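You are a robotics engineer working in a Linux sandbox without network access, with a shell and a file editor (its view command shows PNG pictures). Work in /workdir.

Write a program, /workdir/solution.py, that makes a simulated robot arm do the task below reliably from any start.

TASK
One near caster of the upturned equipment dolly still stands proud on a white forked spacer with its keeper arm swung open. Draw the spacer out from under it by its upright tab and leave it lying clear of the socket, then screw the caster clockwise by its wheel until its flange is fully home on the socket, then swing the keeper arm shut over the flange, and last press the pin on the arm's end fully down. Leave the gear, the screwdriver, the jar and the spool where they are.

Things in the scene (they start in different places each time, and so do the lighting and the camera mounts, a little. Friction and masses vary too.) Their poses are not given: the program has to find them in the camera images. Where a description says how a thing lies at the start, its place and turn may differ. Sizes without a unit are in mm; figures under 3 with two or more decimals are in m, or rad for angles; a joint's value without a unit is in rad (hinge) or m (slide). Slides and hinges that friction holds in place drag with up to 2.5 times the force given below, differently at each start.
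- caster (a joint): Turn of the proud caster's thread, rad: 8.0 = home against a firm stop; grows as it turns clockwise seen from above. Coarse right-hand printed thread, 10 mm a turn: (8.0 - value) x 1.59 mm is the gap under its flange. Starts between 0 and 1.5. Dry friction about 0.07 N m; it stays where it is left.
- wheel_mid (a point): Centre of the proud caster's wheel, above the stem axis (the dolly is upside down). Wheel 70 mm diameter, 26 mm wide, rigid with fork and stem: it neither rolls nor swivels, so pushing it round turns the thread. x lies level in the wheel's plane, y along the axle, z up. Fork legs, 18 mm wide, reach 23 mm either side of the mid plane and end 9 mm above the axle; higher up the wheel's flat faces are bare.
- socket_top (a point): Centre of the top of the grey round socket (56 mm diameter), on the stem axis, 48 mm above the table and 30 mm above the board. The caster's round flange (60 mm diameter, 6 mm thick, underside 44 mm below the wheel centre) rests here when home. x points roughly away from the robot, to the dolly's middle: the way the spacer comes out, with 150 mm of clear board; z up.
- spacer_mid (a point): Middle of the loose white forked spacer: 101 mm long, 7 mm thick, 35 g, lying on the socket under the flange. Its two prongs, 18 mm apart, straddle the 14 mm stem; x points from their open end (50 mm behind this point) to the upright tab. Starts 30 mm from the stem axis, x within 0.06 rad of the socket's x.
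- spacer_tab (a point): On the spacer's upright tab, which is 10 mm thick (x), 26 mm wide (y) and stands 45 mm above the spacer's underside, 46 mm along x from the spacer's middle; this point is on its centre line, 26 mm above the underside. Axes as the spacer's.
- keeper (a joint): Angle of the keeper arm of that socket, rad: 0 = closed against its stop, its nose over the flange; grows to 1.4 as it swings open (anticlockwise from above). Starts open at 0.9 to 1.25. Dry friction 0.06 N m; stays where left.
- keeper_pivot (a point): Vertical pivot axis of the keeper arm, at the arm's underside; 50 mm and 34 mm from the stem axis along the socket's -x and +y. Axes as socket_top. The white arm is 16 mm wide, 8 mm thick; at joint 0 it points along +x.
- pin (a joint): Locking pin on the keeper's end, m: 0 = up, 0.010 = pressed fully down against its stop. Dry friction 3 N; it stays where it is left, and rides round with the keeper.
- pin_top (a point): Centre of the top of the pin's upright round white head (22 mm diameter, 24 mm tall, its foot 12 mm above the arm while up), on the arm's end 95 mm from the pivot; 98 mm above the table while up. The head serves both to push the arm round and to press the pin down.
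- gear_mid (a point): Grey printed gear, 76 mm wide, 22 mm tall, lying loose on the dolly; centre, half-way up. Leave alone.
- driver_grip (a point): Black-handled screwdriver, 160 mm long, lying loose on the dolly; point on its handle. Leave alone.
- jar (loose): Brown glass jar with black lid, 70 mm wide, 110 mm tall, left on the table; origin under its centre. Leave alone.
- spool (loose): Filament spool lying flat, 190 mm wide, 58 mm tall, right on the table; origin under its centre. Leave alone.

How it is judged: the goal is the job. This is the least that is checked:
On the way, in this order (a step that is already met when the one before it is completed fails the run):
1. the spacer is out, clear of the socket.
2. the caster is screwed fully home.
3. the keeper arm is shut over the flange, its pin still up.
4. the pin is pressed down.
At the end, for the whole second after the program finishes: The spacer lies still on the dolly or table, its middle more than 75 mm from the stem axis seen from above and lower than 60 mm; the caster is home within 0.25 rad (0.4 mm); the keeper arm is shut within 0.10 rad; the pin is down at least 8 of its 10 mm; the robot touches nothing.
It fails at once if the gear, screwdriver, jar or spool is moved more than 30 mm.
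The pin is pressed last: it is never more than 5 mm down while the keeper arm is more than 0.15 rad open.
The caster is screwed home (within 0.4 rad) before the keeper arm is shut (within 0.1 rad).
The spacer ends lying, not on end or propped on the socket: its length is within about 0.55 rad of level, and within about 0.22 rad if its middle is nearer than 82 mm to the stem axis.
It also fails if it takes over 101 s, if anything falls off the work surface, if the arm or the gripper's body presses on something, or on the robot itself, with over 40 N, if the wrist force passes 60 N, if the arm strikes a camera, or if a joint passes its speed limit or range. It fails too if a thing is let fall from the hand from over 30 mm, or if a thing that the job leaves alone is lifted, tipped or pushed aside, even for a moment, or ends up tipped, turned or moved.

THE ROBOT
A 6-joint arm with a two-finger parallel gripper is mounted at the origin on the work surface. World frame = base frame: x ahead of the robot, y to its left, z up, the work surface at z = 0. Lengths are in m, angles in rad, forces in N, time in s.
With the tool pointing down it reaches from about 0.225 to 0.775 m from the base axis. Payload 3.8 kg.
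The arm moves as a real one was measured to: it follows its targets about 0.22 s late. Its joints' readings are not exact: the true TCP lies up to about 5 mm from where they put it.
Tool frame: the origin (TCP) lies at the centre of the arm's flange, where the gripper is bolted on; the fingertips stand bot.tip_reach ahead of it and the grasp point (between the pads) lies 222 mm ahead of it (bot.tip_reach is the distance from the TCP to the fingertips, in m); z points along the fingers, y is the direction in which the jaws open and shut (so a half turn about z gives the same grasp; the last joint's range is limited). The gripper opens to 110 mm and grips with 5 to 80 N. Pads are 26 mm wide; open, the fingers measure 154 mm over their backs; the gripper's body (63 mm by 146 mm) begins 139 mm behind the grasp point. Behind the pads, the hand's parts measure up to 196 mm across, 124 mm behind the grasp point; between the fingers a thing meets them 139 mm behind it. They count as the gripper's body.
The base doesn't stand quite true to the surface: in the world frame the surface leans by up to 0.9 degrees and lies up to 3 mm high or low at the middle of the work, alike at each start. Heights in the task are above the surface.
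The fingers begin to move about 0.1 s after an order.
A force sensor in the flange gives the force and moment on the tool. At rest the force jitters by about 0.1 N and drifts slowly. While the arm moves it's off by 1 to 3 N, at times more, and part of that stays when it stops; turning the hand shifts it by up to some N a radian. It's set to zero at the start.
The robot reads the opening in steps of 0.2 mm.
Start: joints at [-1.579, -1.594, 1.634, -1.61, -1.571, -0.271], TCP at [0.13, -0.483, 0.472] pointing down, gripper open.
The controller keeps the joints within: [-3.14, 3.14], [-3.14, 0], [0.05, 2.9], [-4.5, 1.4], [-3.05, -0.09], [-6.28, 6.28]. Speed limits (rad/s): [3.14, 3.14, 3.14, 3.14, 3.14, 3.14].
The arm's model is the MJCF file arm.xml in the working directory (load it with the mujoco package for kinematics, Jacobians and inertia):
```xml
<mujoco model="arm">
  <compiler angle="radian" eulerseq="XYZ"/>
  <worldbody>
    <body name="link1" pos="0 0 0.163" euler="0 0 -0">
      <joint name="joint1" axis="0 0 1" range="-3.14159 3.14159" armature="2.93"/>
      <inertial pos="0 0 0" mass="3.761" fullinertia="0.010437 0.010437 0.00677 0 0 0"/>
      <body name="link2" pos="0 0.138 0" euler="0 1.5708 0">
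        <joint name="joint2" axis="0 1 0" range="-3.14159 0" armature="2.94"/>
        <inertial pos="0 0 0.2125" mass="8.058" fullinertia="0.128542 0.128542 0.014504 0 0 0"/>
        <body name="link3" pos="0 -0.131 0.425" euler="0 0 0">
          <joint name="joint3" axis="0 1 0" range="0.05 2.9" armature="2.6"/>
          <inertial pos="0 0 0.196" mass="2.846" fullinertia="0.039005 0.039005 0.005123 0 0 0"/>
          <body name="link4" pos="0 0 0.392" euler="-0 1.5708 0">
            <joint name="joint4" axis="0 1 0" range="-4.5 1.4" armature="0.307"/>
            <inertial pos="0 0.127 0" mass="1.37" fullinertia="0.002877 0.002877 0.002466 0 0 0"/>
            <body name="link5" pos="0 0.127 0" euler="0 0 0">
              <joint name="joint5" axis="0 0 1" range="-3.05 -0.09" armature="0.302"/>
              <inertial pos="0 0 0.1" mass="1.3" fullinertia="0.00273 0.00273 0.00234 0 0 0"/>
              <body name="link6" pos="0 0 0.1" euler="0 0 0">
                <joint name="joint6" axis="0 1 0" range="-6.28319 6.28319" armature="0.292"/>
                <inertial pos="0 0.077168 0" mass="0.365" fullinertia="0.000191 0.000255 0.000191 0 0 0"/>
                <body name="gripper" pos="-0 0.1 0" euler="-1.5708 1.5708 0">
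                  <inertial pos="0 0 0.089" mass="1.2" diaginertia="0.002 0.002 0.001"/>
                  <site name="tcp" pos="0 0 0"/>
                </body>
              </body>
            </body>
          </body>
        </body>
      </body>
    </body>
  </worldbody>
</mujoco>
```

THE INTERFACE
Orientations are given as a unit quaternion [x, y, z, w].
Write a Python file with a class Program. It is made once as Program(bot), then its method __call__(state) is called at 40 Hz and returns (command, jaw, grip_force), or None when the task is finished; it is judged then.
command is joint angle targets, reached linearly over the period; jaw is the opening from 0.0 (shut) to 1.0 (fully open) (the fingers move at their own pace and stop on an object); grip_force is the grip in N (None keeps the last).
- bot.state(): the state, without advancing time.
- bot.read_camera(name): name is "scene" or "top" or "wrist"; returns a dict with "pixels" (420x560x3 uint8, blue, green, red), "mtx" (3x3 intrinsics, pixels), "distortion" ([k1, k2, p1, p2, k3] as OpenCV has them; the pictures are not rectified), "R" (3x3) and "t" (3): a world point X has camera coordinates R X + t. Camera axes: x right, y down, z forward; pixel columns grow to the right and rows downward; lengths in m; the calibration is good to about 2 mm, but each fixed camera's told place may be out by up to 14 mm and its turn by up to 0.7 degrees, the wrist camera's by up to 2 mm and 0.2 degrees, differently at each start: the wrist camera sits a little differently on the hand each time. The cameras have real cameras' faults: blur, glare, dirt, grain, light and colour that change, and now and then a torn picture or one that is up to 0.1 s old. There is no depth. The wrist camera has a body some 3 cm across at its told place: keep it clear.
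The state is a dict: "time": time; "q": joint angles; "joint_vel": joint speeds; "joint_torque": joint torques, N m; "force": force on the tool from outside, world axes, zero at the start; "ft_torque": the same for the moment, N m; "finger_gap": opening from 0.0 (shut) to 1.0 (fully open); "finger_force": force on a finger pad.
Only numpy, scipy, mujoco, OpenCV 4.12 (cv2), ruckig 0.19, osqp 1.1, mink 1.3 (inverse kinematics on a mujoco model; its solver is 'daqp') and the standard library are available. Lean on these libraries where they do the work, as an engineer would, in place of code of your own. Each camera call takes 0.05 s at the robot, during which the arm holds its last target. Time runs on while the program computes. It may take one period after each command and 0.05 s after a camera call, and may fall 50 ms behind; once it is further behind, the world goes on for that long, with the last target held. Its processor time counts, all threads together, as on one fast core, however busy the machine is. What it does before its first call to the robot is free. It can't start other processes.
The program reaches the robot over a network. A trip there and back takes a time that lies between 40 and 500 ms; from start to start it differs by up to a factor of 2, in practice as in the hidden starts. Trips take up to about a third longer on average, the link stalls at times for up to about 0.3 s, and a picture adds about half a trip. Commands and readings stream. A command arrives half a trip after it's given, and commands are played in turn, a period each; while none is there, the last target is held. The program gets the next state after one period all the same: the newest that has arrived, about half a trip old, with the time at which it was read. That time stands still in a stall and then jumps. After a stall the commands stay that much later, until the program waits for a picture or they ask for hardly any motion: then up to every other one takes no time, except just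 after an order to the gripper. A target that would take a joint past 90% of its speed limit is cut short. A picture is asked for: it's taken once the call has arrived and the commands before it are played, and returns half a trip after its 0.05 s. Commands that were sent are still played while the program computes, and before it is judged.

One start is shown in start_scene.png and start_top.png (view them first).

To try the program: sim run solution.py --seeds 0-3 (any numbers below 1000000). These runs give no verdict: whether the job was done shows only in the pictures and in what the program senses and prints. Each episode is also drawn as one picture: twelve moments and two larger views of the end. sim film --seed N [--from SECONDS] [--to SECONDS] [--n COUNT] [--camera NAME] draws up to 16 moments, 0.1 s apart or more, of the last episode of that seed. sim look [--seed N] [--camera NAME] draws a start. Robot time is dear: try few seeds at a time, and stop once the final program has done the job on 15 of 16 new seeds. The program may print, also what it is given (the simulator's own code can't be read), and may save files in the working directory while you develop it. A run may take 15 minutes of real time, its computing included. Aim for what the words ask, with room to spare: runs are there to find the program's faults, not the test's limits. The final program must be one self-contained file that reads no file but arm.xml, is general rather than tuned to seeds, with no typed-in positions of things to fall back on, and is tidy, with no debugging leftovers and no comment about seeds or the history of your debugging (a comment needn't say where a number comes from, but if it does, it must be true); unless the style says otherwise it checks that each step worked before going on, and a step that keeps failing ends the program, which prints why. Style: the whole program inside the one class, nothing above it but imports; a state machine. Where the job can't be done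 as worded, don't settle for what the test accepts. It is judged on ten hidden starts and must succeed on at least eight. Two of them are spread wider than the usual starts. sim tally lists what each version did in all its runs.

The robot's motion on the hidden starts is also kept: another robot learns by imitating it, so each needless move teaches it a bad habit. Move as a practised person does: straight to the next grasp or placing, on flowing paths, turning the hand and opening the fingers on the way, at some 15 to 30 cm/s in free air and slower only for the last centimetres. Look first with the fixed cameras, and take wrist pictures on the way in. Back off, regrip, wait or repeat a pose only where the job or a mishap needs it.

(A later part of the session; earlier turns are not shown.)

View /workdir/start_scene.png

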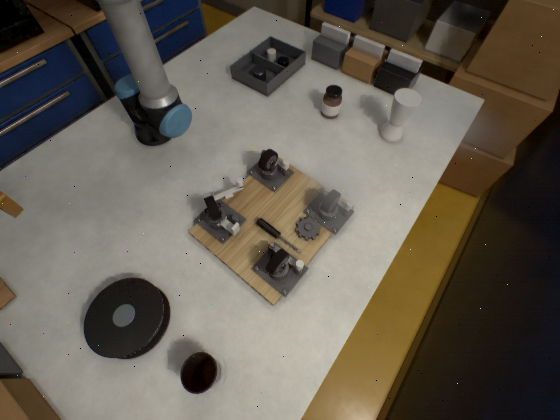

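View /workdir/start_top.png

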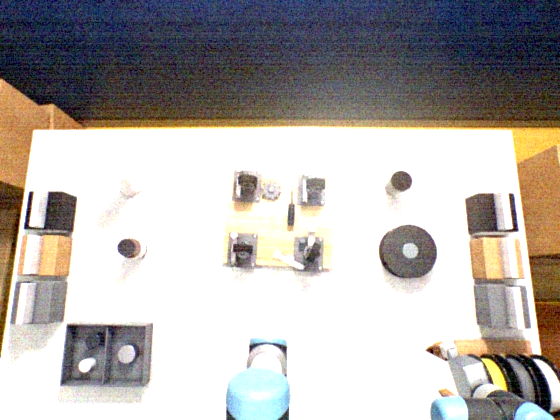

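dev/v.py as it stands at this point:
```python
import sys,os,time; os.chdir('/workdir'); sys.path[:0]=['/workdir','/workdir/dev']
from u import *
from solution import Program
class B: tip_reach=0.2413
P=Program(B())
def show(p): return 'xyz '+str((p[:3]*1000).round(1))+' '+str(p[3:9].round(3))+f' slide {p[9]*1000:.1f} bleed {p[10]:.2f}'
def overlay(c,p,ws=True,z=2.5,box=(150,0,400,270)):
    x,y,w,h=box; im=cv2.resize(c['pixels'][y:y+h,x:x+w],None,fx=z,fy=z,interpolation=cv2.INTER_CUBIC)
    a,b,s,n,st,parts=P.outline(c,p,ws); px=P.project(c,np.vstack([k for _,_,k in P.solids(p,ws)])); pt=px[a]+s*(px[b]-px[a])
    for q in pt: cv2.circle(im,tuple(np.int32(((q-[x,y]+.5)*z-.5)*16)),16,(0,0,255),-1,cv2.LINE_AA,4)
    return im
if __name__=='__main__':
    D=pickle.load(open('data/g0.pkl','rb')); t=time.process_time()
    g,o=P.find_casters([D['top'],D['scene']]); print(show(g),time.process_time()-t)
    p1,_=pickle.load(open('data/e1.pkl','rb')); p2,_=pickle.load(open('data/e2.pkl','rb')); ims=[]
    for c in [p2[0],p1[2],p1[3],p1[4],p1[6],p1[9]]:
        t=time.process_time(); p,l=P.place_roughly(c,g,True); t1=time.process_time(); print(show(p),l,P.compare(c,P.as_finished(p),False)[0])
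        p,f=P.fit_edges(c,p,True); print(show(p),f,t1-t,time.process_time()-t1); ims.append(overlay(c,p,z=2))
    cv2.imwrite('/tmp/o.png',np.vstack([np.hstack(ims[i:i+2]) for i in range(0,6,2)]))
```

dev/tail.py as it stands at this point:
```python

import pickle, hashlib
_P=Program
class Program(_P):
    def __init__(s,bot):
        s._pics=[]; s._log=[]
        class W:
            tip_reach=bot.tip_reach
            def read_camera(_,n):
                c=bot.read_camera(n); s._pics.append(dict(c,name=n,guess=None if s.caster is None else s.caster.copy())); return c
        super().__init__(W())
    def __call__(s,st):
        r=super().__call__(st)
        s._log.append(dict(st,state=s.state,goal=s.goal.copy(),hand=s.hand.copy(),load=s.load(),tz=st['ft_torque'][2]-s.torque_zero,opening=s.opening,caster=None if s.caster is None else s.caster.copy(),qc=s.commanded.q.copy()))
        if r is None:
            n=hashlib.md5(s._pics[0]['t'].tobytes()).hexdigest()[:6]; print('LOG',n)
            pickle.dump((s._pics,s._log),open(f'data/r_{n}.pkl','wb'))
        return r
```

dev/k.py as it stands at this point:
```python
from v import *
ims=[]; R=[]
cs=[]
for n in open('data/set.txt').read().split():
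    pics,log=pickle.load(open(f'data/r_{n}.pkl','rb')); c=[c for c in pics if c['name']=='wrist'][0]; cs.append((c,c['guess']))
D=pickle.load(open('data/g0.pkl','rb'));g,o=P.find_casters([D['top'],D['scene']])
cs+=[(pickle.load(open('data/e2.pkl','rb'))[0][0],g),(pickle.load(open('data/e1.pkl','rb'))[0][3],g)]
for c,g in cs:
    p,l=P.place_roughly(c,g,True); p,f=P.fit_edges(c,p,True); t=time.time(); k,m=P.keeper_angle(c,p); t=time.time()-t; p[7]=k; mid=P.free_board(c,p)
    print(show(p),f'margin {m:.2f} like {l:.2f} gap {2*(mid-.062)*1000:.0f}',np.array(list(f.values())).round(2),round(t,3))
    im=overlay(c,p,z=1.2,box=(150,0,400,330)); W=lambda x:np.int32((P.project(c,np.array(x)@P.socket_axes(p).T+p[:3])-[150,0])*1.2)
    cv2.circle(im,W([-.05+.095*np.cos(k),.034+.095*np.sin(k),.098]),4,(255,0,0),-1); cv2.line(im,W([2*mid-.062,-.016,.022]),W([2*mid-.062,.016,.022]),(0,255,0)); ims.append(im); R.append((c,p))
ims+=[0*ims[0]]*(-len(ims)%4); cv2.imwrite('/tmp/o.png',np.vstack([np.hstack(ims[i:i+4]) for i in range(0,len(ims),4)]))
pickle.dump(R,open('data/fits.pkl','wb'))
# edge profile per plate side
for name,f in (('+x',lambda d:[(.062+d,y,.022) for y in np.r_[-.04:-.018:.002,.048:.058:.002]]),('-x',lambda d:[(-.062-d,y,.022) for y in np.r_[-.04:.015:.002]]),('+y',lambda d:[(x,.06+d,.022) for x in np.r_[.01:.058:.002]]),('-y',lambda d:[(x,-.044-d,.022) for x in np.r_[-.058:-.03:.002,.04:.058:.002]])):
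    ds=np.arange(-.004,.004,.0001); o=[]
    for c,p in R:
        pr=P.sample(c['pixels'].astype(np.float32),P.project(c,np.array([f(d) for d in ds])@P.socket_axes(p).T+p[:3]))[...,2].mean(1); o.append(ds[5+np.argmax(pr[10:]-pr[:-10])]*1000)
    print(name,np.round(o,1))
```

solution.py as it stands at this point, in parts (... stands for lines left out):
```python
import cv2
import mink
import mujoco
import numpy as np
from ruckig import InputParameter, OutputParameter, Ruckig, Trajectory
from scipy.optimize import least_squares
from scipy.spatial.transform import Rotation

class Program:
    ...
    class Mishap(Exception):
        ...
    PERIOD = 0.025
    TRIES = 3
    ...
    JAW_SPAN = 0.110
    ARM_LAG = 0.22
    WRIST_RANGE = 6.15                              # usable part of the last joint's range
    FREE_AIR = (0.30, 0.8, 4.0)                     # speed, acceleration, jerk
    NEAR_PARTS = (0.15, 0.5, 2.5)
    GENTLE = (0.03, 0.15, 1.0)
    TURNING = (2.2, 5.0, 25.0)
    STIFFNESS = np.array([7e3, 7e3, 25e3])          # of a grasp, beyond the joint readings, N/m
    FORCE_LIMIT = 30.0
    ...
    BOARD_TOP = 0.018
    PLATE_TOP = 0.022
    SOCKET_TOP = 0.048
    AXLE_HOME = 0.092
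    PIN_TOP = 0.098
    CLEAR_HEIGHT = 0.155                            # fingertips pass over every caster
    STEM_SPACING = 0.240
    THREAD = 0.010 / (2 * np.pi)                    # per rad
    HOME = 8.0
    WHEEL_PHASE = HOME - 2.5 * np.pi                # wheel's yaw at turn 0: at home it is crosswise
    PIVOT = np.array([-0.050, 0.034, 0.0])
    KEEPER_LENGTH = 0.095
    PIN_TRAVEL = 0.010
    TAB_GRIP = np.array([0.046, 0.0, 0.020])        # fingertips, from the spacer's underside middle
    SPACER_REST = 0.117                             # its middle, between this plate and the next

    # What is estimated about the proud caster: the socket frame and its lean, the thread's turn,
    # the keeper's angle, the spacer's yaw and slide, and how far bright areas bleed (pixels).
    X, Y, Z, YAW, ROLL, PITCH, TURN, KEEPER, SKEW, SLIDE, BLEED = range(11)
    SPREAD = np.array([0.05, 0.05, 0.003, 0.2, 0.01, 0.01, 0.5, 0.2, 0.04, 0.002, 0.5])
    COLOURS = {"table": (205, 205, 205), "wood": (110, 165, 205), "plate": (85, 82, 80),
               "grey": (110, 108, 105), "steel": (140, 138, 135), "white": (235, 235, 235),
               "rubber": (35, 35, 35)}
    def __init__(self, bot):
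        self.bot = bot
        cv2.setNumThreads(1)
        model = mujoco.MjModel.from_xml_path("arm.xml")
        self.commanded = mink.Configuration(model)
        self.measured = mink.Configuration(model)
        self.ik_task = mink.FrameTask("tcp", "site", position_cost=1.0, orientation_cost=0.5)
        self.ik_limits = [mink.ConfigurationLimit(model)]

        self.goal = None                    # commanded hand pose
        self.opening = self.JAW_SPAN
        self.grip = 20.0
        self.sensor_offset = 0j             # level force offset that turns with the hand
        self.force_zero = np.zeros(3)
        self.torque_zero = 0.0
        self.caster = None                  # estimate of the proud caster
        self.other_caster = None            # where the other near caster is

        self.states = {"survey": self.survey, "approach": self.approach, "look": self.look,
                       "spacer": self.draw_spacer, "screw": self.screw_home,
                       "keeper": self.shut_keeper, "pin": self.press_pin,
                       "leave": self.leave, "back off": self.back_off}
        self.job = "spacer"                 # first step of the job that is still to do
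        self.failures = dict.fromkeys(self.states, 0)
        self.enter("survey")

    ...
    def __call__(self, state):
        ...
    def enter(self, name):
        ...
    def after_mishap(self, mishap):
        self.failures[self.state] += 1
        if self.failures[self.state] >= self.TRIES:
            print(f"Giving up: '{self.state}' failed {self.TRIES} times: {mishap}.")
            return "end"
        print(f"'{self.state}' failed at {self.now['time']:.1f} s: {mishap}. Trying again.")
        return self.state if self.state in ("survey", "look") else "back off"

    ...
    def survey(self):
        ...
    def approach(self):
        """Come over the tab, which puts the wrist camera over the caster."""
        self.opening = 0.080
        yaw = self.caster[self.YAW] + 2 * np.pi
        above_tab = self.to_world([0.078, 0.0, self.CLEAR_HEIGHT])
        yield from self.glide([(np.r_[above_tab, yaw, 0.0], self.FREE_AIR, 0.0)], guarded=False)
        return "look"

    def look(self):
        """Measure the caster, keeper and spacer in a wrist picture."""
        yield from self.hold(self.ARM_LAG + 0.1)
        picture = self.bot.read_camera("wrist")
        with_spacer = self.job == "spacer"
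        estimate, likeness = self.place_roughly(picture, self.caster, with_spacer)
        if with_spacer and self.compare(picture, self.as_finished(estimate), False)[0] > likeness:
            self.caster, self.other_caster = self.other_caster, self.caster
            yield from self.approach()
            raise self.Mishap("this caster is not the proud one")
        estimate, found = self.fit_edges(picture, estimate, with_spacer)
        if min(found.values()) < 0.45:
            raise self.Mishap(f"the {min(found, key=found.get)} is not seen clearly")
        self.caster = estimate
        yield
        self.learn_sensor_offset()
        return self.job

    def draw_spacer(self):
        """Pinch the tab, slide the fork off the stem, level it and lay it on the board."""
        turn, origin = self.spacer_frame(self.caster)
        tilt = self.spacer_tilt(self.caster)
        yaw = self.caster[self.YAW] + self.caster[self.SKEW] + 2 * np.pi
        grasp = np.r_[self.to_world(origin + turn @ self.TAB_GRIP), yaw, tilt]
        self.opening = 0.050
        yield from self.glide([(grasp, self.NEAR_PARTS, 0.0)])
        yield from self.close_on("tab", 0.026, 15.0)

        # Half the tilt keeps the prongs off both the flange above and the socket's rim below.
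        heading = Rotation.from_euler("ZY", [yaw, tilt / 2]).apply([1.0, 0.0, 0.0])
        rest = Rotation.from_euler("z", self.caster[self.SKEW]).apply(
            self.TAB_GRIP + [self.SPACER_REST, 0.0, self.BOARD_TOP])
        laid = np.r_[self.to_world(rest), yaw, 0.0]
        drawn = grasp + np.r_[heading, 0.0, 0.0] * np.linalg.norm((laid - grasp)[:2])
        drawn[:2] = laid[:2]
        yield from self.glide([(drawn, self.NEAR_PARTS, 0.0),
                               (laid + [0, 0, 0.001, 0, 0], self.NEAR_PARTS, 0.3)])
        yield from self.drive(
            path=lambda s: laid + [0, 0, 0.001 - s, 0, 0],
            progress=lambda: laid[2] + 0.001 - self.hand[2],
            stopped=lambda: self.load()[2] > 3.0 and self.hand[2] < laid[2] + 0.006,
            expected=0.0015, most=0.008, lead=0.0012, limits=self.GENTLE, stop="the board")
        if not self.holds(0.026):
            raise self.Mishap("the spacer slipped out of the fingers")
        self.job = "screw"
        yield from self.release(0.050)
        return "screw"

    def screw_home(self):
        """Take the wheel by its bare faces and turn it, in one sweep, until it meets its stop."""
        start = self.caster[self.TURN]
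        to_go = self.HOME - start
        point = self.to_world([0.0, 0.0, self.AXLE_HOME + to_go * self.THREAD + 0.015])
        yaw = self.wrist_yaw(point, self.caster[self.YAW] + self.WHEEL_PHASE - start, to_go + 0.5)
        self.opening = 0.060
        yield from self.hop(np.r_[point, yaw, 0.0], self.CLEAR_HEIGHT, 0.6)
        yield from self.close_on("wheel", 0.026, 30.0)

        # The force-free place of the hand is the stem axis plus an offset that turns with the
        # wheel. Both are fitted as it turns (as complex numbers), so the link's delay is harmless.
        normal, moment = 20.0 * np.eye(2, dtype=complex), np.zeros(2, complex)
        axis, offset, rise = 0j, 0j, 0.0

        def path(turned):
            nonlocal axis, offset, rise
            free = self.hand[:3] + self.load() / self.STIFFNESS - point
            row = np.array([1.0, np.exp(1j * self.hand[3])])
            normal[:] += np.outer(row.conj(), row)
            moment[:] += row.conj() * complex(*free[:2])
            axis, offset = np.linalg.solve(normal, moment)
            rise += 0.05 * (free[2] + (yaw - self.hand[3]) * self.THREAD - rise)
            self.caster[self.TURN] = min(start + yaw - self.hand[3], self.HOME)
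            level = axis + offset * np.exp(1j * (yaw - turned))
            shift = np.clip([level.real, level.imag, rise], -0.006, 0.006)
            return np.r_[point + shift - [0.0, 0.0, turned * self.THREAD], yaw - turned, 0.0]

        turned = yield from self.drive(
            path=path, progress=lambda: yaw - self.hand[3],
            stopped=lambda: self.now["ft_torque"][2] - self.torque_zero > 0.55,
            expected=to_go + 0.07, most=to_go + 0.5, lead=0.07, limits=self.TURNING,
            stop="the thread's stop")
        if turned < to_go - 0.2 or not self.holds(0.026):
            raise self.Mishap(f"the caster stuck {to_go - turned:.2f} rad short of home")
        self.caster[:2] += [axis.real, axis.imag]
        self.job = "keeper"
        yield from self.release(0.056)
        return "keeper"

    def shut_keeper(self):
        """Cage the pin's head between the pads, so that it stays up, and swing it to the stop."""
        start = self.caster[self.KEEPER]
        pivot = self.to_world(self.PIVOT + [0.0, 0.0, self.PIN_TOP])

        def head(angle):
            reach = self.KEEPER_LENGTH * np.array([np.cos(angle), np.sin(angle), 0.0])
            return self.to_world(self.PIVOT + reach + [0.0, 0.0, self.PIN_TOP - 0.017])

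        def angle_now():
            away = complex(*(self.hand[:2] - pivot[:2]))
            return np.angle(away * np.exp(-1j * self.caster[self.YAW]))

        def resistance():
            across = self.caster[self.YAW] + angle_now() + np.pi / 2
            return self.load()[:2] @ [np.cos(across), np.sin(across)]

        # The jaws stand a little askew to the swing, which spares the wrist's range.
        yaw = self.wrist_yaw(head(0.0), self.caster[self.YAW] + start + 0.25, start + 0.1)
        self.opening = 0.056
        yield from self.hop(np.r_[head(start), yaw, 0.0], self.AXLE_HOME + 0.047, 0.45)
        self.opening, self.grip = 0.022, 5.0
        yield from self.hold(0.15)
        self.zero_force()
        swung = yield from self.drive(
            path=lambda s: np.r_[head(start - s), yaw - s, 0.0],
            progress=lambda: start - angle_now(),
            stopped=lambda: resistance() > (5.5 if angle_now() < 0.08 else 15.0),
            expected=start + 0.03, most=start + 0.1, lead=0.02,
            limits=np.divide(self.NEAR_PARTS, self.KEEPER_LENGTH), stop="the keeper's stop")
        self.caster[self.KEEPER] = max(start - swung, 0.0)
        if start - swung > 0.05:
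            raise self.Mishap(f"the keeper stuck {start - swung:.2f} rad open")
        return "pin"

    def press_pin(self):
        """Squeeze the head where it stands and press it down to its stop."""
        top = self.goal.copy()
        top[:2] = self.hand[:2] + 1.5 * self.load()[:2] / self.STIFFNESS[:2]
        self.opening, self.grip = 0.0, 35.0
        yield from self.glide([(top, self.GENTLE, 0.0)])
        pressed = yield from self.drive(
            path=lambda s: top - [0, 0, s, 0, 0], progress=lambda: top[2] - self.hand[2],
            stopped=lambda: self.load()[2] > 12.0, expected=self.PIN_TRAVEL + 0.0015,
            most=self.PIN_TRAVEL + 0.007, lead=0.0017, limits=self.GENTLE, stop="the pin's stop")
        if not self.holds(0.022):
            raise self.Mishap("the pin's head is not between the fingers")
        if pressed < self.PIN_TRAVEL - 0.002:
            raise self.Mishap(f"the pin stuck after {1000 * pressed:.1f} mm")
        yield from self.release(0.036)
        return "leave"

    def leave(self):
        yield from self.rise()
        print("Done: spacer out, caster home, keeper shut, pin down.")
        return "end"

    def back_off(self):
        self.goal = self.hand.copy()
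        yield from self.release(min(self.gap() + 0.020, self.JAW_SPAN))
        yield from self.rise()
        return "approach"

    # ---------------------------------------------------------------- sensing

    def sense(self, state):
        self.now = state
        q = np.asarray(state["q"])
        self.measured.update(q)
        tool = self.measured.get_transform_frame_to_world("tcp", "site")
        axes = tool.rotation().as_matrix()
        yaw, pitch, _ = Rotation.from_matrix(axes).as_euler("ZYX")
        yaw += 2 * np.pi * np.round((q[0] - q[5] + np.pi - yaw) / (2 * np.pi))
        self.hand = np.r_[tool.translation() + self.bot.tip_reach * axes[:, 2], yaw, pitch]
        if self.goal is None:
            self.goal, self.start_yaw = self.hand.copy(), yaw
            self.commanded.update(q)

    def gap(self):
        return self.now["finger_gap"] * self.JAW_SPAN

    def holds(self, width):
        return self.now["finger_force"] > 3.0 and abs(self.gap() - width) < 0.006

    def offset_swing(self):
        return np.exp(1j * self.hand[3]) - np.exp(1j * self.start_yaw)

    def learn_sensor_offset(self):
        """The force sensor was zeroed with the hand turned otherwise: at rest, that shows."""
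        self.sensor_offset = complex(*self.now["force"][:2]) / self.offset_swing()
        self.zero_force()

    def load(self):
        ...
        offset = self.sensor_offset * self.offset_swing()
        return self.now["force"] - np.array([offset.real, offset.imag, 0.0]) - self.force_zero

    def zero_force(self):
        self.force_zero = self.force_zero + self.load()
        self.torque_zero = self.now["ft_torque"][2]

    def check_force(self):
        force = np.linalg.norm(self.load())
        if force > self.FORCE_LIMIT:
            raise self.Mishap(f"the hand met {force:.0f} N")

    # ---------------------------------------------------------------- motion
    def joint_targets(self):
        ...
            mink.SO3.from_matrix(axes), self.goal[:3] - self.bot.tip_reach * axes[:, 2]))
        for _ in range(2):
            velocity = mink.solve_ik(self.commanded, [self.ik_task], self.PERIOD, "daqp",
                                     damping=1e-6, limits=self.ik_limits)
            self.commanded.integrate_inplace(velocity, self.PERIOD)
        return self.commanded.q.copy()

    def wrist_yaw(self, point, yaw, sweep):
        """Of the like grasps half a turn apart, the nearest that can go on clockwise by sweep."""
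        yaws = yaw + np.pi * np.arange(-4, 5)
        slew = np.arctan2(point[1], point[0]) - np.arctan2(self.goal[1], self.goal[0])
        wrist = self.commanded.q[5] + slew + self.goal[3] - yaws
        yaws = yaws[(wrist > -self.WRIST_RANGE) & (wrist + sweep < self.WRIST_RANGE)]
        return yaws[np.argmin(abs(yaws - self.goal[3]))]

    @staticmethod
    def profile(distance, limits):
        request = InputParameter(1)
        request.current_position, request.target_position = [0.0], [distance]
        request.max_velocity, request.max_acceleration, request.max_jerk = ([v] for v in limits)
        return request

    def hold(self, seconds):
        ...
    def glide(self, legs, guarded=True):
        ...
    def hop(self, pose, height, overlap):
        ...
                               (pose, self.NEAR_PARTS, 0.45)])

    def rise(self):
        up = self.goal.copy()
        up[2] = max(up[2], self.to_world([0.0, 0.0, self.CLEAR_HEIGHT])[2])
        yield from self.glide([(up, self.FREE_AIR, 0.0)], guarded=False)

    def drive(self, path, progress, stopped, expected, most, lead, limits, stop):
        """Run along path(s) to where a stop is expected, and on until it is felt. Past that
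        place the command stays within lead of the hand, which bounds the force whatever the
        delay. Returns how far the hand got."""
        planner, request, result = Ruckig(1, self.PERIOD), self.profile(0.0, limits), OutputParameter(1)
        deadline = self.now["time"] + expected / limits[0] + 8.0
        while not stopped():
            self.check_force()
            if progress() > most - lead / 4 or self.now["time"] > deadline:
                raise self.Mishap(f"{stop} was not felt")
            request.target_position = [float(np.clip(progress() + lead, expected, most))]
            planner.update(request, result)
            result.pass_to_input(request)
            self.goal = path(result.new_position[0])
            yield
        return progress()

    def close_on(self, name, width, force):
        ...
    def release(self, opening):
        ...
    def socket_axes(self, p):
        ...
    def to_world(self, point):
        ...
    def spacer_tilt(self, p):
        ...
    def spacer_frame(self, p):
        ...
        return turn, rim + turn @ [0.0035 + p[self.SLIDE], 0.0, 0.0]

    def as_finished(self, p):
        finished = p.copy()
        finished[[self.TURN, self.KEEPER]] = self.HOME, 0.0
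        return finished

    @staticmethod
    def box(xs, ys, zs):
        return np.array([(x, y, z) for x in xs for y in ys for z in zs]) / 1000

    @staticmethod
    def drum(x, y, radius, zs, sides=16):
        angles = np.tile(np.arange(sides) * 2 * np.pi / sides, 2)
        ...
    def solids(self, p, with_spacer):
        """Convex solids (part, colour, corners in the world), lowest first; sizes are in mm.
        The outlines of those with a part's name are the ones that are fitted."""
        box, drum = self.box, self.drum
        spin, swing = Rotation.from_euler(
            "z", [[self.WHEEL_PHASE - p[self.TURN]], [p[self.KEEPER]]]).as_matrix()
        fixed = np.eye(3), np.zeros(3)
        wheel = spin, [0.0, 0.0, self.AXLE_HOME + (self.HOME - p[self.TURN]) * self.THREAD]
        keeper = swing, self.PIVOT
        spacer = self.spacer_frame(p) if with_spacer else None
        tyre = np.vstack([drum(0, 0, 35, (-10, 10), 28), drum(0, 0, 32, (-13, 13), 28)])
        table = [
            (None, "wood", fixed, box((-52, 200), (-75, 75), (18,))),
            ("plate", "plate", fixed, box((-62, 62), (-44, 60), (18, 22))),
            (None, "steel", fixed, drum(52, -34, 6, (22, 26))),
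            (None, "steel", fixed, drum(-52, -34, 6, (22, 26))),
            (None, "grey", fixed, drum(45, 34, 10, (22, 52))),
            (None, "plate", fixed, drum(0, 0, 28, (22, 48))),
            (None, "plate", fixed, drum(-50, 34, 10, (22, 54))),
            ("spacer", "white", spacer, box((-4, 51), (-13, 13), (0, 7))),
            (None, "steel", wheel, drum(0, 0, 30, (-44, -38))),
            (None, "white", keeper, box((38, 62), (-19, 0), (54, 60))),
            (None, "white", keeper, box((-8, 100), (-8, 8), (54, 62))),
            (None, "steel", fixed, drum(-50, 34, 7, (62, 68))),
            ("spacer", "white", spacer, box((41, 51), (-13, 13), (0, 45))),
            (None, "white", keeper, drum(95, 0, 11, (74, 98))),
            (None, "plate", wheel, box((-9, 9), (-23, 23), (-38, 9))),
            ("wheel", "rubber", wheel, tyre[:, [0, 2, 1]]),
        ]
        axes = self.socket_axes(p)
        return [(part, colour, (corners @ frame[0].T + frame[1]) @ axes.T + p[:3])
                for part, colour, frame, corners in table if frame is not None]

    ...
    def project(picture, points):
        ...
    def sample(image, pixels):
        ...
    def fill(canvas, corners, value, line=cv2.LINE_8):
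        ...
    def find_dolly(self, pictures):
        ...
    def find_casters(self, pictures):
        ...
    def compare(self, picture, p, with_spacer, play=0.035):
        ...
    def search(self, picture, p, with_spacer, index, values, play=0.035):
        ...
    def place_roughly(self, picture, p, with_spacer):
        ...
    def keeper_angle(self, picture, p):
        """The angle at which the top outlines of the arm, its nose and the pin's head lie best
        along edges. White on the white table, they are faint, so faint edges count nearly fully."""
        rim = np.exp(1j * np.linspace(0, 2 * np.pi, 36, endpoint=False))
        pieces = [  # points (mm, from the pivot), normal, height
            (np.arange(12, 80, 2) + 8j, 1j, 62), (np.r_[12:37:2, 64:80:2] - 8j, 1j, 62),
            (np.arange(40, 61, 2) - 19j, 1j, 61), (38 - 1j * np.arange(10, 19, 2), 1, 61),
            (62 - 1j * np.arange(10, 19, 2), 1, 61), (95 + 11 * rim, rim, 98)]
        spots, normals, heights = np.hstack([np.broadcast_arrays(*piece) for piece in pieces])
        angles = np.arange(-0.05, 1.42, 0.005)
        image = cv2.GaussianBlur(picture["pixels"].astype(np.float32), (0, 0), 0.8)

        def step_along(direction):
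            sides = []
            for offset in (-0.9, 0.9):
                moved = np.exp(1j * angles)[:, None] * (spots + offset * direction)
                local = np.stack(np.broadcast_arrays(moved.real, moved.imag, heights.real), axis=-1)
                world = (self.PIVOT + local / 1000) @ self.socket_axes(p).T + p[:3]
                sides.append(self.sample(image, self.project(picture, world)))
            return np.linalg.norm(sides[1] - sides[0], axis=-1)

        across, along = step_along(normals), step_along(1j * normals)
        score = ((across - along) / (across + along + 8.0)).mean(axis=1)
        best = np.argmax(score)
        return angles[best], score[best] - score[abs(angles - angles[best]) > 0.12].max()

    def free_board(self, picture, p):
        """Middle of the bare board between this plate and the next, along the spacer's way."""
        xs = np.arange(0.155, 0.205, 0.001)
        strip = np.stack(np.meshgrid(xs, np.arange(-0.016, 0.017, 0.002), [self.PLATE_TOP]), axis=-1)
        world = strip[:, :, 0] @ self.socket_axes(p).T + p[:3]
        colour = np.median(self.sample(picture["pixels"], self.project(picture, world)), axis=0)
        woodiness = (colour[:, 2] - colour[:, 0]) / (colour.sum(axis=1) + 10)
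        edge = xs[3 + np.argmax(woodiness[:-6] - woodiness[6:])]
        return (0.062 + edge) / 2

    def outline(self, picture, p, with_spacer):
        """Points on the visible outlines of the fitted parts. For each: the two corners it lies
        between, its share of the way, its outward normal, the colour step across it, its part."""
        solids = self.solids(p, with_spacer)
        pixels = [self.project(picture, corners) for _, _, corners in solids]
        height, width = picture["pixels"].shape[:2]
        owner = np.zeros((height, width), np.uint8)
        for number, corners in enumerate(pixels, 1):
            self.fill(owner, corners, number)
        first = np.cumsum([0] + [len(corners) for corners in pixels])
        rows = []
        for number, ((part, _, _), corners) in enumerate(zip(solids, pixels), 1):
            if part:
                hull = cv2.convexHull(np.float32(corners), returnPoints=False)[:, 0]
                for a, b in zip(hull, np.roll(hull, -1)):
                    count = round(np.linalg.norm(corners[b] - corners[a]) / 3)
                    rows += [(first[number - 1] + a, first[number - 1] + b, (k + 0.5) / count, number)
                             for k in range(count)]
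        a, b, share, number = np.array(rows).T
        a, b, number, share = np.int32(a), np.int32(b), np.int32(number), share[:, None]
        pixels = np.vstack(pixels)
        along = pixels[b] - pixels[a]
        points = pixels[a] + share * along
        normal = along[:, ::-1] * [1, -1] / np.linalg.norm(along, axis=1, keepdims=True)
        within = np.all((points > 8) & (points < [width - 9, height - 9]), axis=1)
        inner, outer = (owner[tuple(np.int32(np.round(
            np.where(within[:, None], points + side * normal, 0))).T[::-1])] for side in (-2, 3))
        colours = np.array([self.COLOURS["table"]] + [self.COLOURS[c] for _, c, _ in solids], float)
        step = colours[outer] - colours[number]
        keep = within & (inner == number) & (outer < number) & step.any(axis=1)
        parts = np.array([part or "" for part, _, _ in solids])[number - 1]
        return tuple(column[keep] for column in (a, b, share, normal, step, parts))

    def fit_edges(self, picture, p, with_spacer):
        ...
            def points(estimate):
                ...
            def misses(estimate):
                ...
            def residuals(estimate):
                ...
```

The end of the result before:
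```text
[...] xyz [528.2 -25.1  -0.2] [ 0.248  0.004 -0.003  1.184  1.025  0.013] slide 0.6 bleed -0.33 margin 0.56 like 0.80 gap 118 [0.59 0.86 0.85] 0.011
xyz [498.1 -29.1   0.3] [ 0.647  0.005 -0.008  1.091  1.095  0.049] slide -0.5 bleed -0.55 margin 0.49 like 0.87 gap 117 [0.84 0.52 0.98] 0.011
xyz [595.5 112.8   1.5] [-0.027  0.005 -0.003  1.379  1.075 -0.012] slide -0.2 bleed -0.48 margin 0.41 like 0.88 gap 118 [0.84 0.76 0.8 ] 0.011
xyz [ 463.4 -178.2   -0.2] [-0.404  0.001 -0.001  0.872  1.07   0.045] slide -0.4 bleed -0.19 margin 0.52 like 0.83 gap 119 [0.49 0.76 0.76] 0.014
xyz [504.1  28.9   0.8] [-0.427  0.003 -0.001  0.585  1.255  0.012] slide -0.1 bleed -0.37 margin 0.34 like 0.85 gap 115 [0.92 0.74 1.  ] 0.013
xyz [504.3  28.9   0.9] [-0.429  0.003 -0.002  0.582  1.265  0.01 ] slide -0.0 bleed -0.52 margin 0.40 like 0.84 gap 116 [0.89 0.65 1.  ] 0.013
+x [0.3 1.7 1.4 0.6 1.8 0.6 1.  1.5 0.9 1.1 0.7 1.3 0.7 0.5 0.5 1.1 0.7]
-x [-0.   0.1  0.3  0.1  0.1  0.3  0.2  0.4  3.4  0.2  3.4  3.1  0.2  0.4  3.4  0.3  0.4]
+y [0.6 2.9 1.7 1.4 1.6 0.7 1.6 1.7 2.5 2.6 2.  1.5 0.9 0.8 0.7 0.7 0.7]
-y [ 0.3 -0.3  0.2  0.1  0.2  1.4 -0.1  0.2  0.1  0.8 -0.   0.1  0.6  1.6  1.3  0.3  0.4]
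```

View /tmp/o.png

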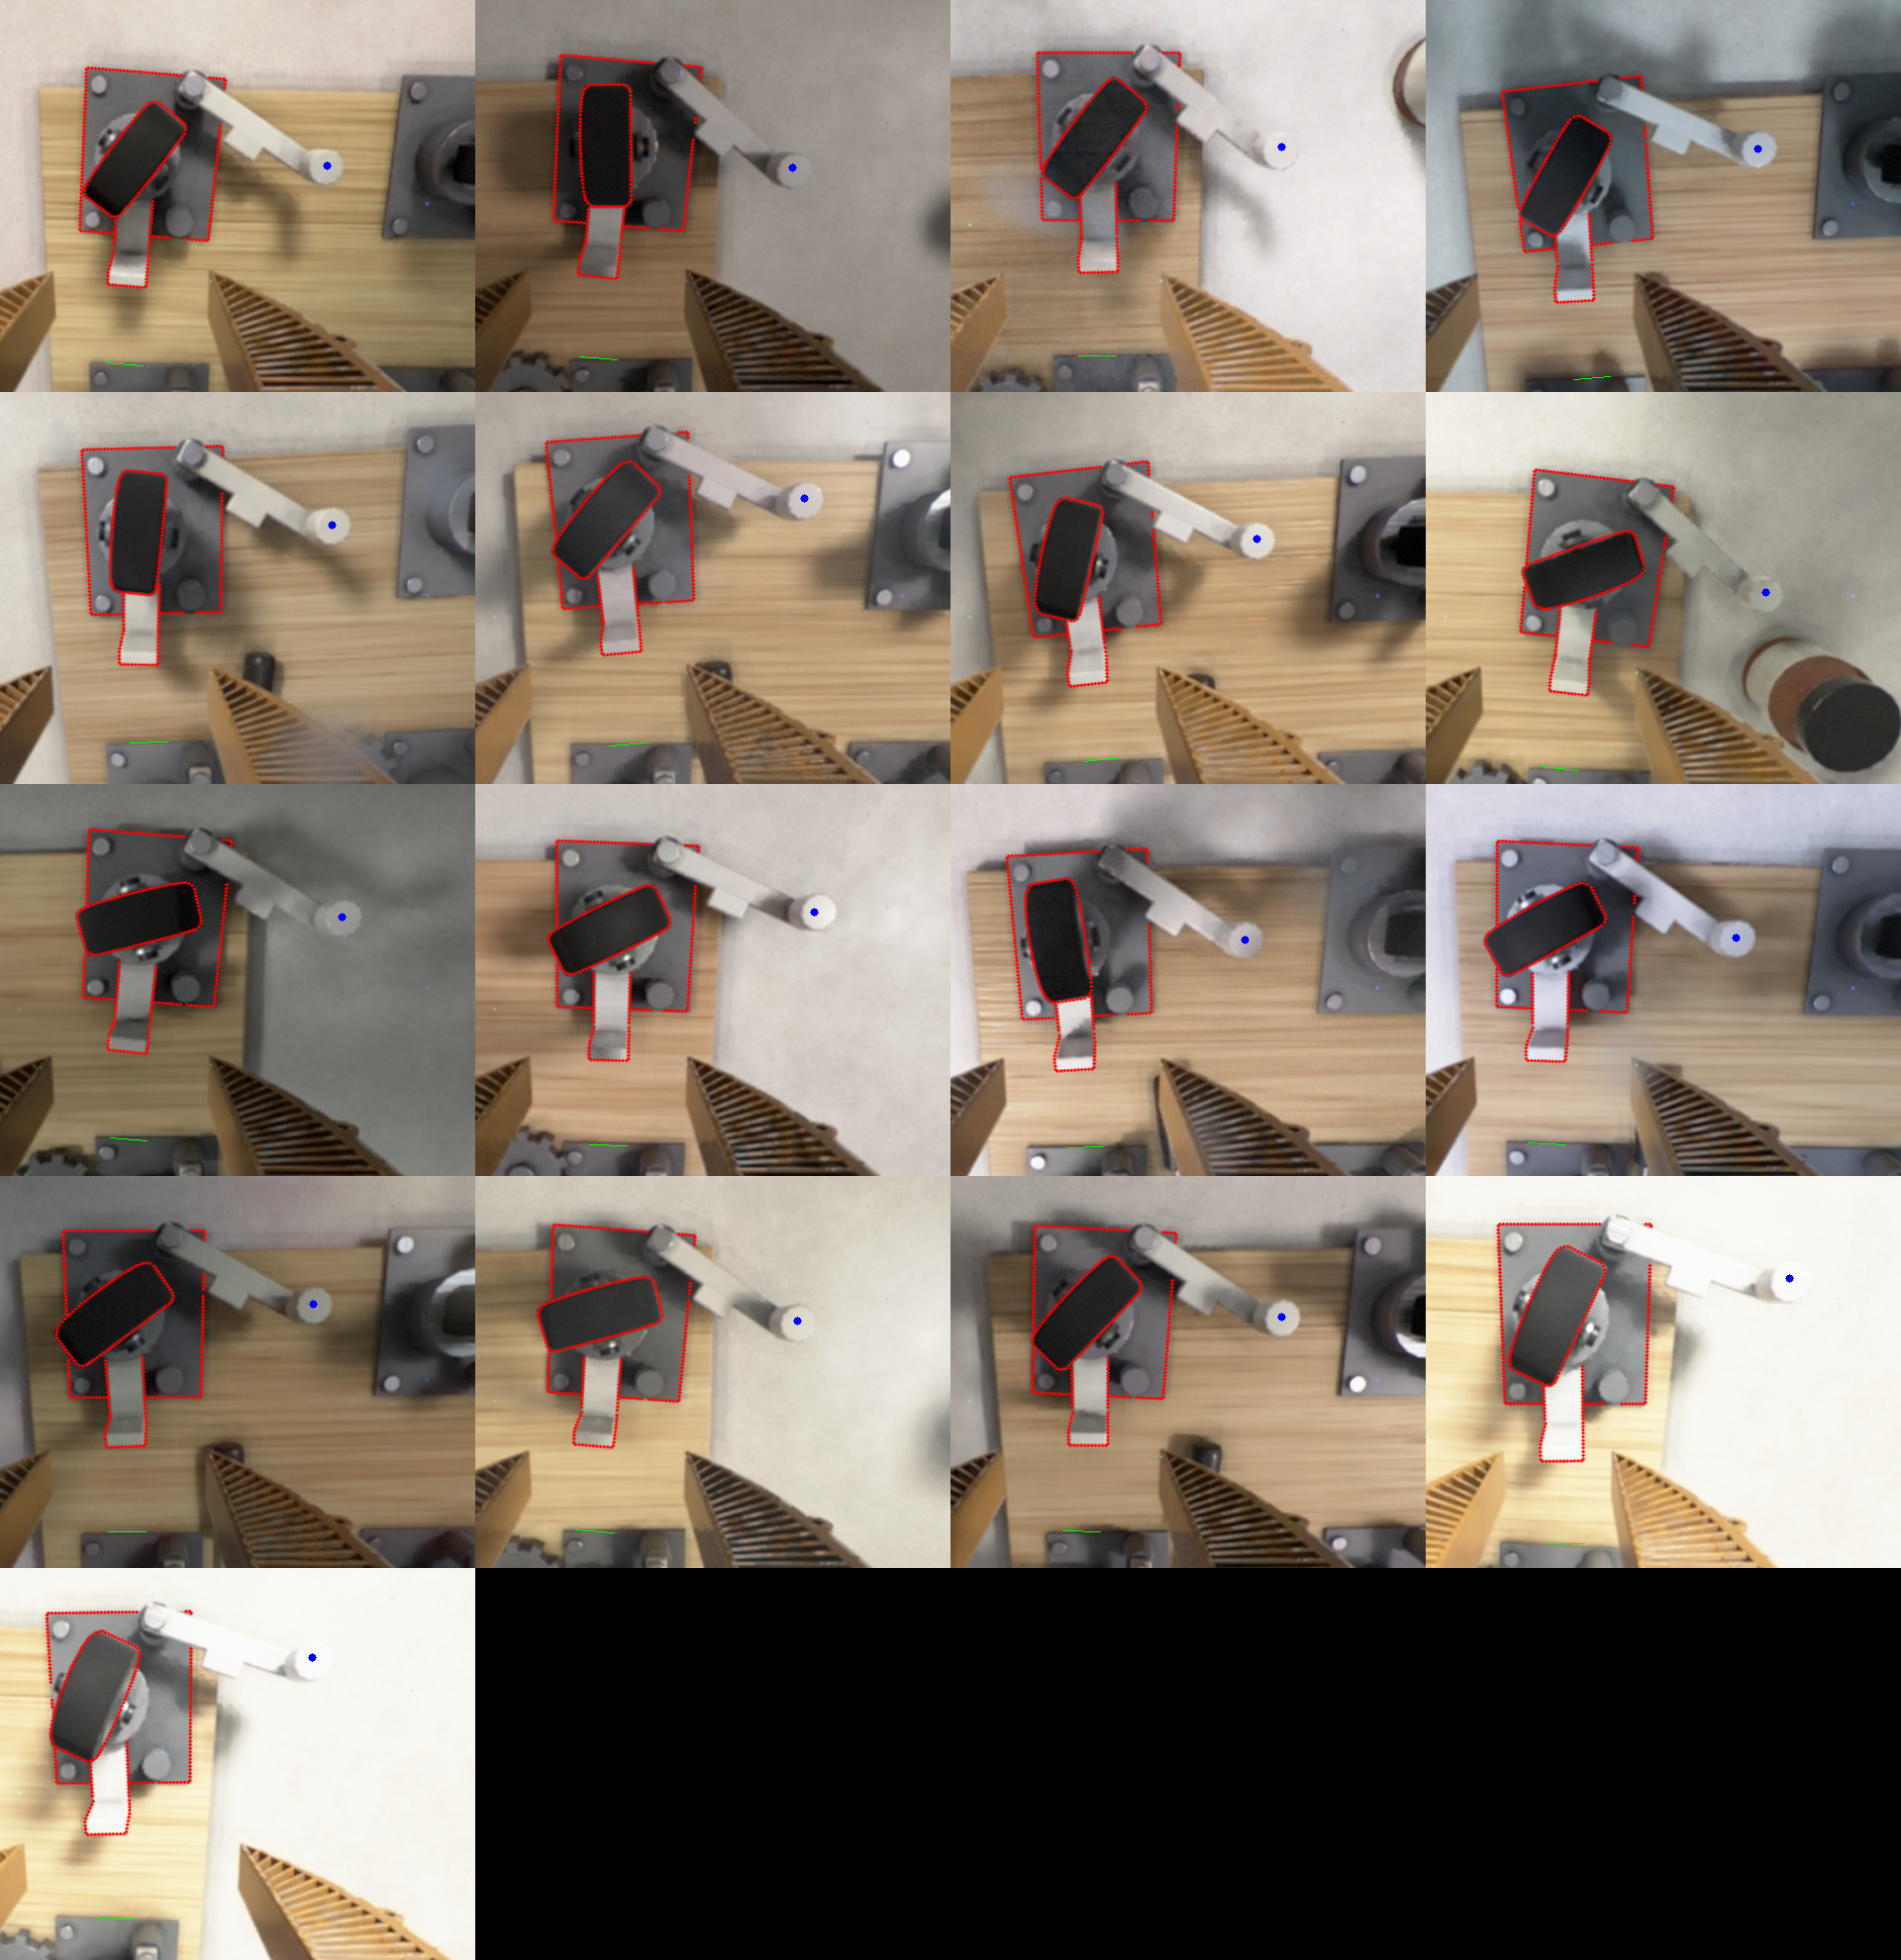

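```bash
cd /workdir; python - <<'E'
s=open('solution.py').read()
def rep(a,b):
    global s
    assert s.count(a)==1,(a,s.count(a)); s=s.replace(a,b)
a=s.index("    def free_board("); b=s.index("    def outline("); s=s[:a]+s[b:]
rep("import cv2\n","from collections import deque\n\nimport cv2\n")
rep("SPACER_REST = 0.117","SPACER_REST = 0.118")
rep("box((-62, 62), (-44, 60), (18, 22))","box((-62, 63), (-44, 61), (18, 22))")
rep('''        self.force_zero = np.zeros(3)
        self.torque_zero = 0.0
''','''        self.wrenches = deque(maxlen=15)    # latest readings: force, and moment about the vertical
        self.wrench_zero = np.zeros(4)
''')
rep('''        self.other_caster = None            # where the other near caster is
''','''        self.other_caster = None            # where the other near caster is
        self.pin_depth = 0.0
''')
rep('''"leave": self.leave, "back off": self.back_off}''','''"leave": self.leave, "back off": self.back_off, "give up": self.give_up}''')
rep('''times: {mishap}.")
            return "end"''','''times: {mishap}.")
            return "give up"''')
rep('''return self.state if self.state in ("survey", "look") else "back off"''','''return {"survey": "survey", "look": "approach"}.get(self.state, "back off")''')
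rep('''        yaw = self.caster[self.YAW] + 2 * np.pi
        above_tab = self.to_world([0.078, 0.0, self.CLEAR_HEIGHT])
''','''        above_tab = self.to_world([0.078, 0.0, self.CLEAR_HEIGHT])
        to_go = self.HOME - self.caster[self.TURN]
        yaw = self.wrist_yaw(above_tab, self.caster[self.YAW], to_go, 2 * np.pi)
''')
rep('''            yield from self.approach()
            raise self.Mishap("this caster is not the proud one")
        estimate, found = self.fit_edges(picture, estimate, with_spacer)
        if min(found.values()) < 0.45:
            raise self.Mishap(f"the {min(found, key=found.get)} is not seen clearly")
        self.caster = estimate
        yield
''','''            raise self.Mishap("this caster is not the proud one")
        if likeness < 0.55:
            raise self.Mishap("the caster is not seen")
        self.caster, found = self.fit_edges(picture, estimate, with_spacer)
        if min(found.values()) < 0.3:
            raise self.Mishap(f"the {min(found, key=found.get)} is not seen clearly")
        self.caster[self.KEEPER], margin = self.keeper_angle(picture, self.caster)
        if margin < 0.08:
            raise self.Mishap("the keeper is not seen clearly")
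        yield
''')
rep('''        yaw = self.caster[self.YAW] + self.caster[self.SKEW] + 2 * np.pi
        grasp = np.r_[self.to_world(origin + turn @ self.TAB_GRIP), yaw, tilt]
''','''        tab = self.to_world(origin + turn @ self.TAB_GRIP)
        yaw = self.wrist_yaw(tab, self.caster[self.YAW] + self.caster[self.SKEW], 0.0, 2 * np.pi)
        grasp = np.r_[tab, yaw, tilt]
''')
rep('''        # Half the tilt keeps the prongs off both the flange above and the socket's rim below.
        heading = Rotation.from_euler("ZY", [yaw, tilt / 2]).apply([1.0, 0.0, 0.0])
''','')
rep('''        drawn = grasp + np.r_[heading, 0.0, 0.0] * np.linalg.norm((laid - grasp)[:2])
        drawn[:2] = laid[:2]
''','''        # Sloping by half the tilt keeps the prongs off both the flange and the socket's rim.
        drawn = np.r_[laid[:2], tab[2] - tilt / 2 * np.linalg.norm(laid[:2] - tab[:2]), yaw, tilt]
''')
rep("yield from self.release(0.050)","yield from self.release(0.038)")
rep('''        self.opening = 0.060
        yield from self.hop(np.r_[point, yaw, 0.0], self.CLEAR_HEIGHT, 0.6)''','''        yield from self.hop(np.r_[point, yaw, 0.0], self.CLEAR_HEIGHT, 0.060, 0.6)''')
rep('''self.now["ft_torque"][2] - self.torque_zero > 0.55''','''self.twist() > 0.55''')
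rep("self.PIN_TOP - 0.017])","height])")
rep('''        pivot = self.to_world(self.PIVOT + [0.0, 0.0, self.PIN_TOP])
''','''        height = self.PIN_TOP - self.pin_depth - 0.017
        pivot = self.to_world(self.PIVOT + [0.0, 0.0, height])
''')
rep('''        self.opening = 0.056
        yield from self.hop(np.r_[head(start), yaw, 0.0], self.AXLE_HOME + 0.047, 0.45)
        self.opening, self.grip = 0.022, 5.0
        yield from self.hold(0.15)
        self.zero_force()
''','''        yield from self.hop(np.r_[head(start), yaw, 0.0], self.AXLE_HOME + 0.047, 0.056, 0.45)
        self.zero_force()
        yield from self.hold(0.1)
        self.opening, self.grip = 0.022, 5.0
        yield from self.hold(0.1)
''')
a=s.index("        top = self.goal.copy()"); b=s.index("    # ---------------------------------------------------------------- sensing")
s=s[:a]+'''        top = self.goal.copy()
        top[:2] = self.hand[:2] + 1.5 * self.load()[:2] / self.STIFFNESS[:2]
        yield from self.glide([(top, self.NEAR_PARTS, 0.0)])
        self.opening, self.grip = 0.0, 25.0
        to_go = self.PIN_TRAVEL - self.pin_depth
        pressed = yield from self.drive(
            path=lambda s: top - [0, 0, s, 0, 0], progress=lambda: top[2] - self.hand[2],
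            stopped=lambda: self.load()[2] > 12.0, expected=to_go + 0.002, most=to_go + 0.007,
            lead=0.002, limits=self.GENTLE, stop="the pin's stop")
        if not self.holds(0.022):
            raise self.Mishap("the pin's head is not between the fingers")
        self.pin_depth += pressed
        if self.pin_depth < self.PIN_TRAVEL - 0.001:
            raise self.Mishap(f"the pin stuck after {1000 * self.pin_depth:.1f} mm")
        return "leave"

    def leave(self):
        yield from self.withdraw()
        print("Done: spacer out, caster home, keeper shut, pin down.")
        return "end"

    def back_off(self):
        yield from self.withdraw()
        return "approach"

    def give_up(self):
        if self.caster is not None:
            yield from self.withdraw()
        return "end"

'''+s[b:]
rep('''            self.commanded.update(q)

''','''            self.commanded.update(q)
        self.note_wrench()

''')
a=s.index("    def learn_sensor_offset("); b=s.index("    def check_force(")
s=s[:a]+'''    def note_wrench(self):
        offset = self.sensor_offset * self.offset_swing()
        self.wrenches.append(np.r_[self.now["force"], self.now["ft_torque"][2]]
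                             - [offset.real, offset.imag, 0.0, 0.0])

    def learn_sensor_offset(self):
        """The force sensor was zeroed with the hand turned otherwise: at rest, that shows."""
        self.sensor_offset = complex(*self.now["force"][:2]) / self.offset_swing()
        self.wrenches.clear()
        self.note_wrench()
        self.zero_force()

    def zero_force(self):
        self.wrench_zero = np.median(self.wrenches, axis=0)

    def load(self):
        """Force on the hand from outside."""
        return (self.wrenches[-1] - self.wrench_zero)[:3]

    def twist(self):
        """Moment on the hand that resists a clockwise turn."""
        return (self.wrenches[-1] - self.wrench_zero)[3]

'''+s[b:]
a=s.index("    def wrist_yaw("); b=s.index("    @staticmethod\n    def profile")
s=s[:a]+'''    def wrist_yaw(self, point, yaw, sweep, period=np.pi):
        """Of the like yaws a period apart, the nearest that can go on clockwise by sweep."""
        yaws = yaw + period * np.arange(-4, 5)
        slew = np.arctan2(point[1], point[0]) - np.arctan2(self.goal[1], self.goal[0])
        wrist = self.commanded.q[5] + slew + self.goal[3] - yaws
        beyond = np.maximum(np.maximum(-wrist, wrist + sweep) - self.WRIST_RANGE, 0.0)
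        return yaws[np.lexsort((abs(yaws - self.goal[3]), beyond))[0]]

'''+s[b:]
a=s.index("    def hop("); b=s.index("    def drive(")
s=s[:a]+'''    def hop(self, pose, height, opening, overlap):
        """Arch over to a pose at a given height, opening the fingers near the top."""
        up, over = self.goal.copy(), pose.copy()
        up[2] = over[2] = self.to_world([0.0, 0.0, height])[2]
        for _ in self.glide([(up, self.FREE_AIR, 0.0), (over, self.FREE_AIR, overlap),
                             (pose, self.NEAR_PARTS, 0.45)]):
            if self.goal[2] > up[2] - 0.020:
                self.opening = opening
            yield

    def withdraw(self):
        """Let go, and lift the hand clear of the casters."""
        yield from self.release(min(self.gap() + 0.016, self.JAW_SPAN))
        up = self.goal.copy()
        up[2] = max(up[2], self.to_world([0.0, 0.0, self.CLEAR_HEIGHT])[2])
        yield from self.glide([(up, self.FREE_AIR, 0.0)], guarded=False)

'''+s[b:]
rep('''        along edges. White on the white table, they are faint, so faint edges count nearly fully."""''','''        along edges, and its margin over other angles. White on white makes faint edges, so
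        these count nearly as much as strong ones."""''')
open('solution.py','w').write(s)
t=open('dev/tail.py').read().replace("st['ft_torque'][2]-s.torque_zero","s.twist()"); open('dev/tail.py','w').write(t)
E
cat > dev/stress.py <<'E'
from v import *
rng=np.random.default_rng(0)
def degrade(c,centre,r):
    im=c['pixels'].astype(np.float32); Y,X=np.mgrid[:420,:560]
    im=cv2.GaussianBlur(im,(0,0),rng.uniform(.1,1.5))*rng.choice([.45,1,1.5])
    u=centre+rng.normal(0,r,2); a=rng.uniform(0,.65)*np.exp(-((X-u[0])**2+(Y-u[1])**2)/(2*(r*rng.uniform(.4,1.2))**2))[...,None]
    im=im*(1-a)+a*rng.choice([60,150,255]); im+=rng.normal(0,rng.uniform(0,9),im.shape)
    return dict(c,pixels=np.uint8(np.clip(im,0,255)))
fits=pickle.load(open('data/fits.pkl','rb')); names=open('data/set.txt').read().split()
bad=0
for n,(c,t) in zip(names,fits):
    pics,_=pickle.load(open(f'data/r_{n}.pkl','rb')); out=[]
    for ps in [pics[:1],pics[1:2]]+[[degrade(k,P.project(k,t[:3]),25) for k in pics[:2]] for _ in range(4)]:
        try: g,o=P.find_casters(ps); out.append(f'{np.linalg.norm(g[:2]-t[:2])*1000:.0f}')
        except P.Mishap: out.append('none')
    w=[]
    for i in range(5):
        g=np.zeros(11); g[:4]=t[:4]+rng.uniform(-1,1,4)*[.03,.03,0,.15]; g[2]=0; g[6:8]=.75,1.07
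        d=degrade(c,P.project(c,t[:3]+[0,0,.05]),60); p,l=P.place_roughly(d,g,True); l2=P.compare(d,P.as_finished(p),False)[0]; p,f=P.fit_edges(d,p,True); p[7],m=P.keeper_angle(d,p); e=abs(p-t)
        ok=l>.55 and l>l2 and min(f.values())>.3 and m>.08; good=e[:2].max()<.002 and e[2]<.003 and e[3]<.03 and e[6]<.06 and e[7]<.05 and e[8]<.04
        w.append('.' if ok and good else f"[{'ACCEPT' if ok else 'rej'} {'good' if good else 'BAD'} l={l:.2f}/{l2:.2f} f={min(f.values()):.2f} m={m:.2f} e={(e[:3]*1000).round(1)} {e[[3,6,7,8]].round(2)}]")
    print(n,out,' '.join(w))
E
cd dev; OMP_NUM_THREADS=1 python stress.py
```

```text
37d5c5 ['19', '12', '12', '12', '12', '12'] [rej BAD l=0.76/0.58 f=0.28 m=0.43 e=[0.2 0.2 0.1] [0.   0.41 0.   0.  ]] . . [rej BAD l=0.74/0.59 f=0.28 m=0.52 e=[0.2 0.5 0.4] [0.   0.3  0.01 0.  ]] .
767d2d ['3', '10', '3', '3', '3', '9'] . . [rej BAD l=0.72/0.61 f=0.33 m=0.04 e=[1.4 9.4 1. ] [0.14 0.06 0.04 0.02]] . .
ce6a13 ['5', '3', '5', '5', '5', '5'] . . . . .
c20212 ['20', '29', '29', '28', '28', '29'] . . . . .
b5199c ['9', '17', '11', '11', '11', '11'] . . . . [rej BAD l=0.59/0.44 f=0.30 m=0.03 e=[ 3.4 23.7  2.3] [0.25 0.33 0.92 0.05]]
b1329a ['14', '10', '6', '11', '6', '11'] . . . . .
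337b28 ['25', '19', '18', '18', '18', '18'] . . . . .
6e2f6e ['16', '24', '25', '18', '18', '25'] . [rej BAD l=0.51/0.30 f=0.36 m=0.01 e=[20.  19.1  0.1] [0.23 0.62 0.52 0.01]] [rej BAD l=0.50/0.43 f=0.29 m=0.01 e=[14.9 17.2  2.1] [0.09 0.54 0.16 0.01]] . .
2115a5 ['7', '12', '4', '5', '4', '4'] . . . . .
b60f38 ['13', '13', '3', '3', '3', '3'] . . [rej BAD l=0.69/0.59 f=0.31 m=0.00 e=[11.4 11.7  1.3] [0.19 1.24 1.21 0.01]] . .
89a48f ['17', '17', '17', '17', '17', '17'] . . . [rej BAD l=0.37/0.36 f=0.29 m=0.02 e=[11.7 17.3  1.7] [0.19 0.43 0.1  0.01]] .
c20cb4 ['9', '6', '9', '9', '9', '9'] . . . . .
bd133c ['23', '1', '23', '11', '23', '23'] . . . [rej good l=0.58/0.58 f=0.60 m=0.42 e=[0.  0.6 1. ] [0.   0.   0.01 0.01]] .
f8a00e ['3', '16', '8', '8', '8', '8'] . . . . .
20803b ['9', '2', '2', '9', '2', '2'] . . [rej BAD l=0.11/0.31 f=0.21 m=0.04 e=[ 42.7 100.9   1.9] [0.05 1.27 0.24 0.05]] . [rej BAD l=0.43/0.53 f=0.13 m=0.07 e=[33.5 25.9  1.9] [0.11 1.22 0.1  0.06]]
```

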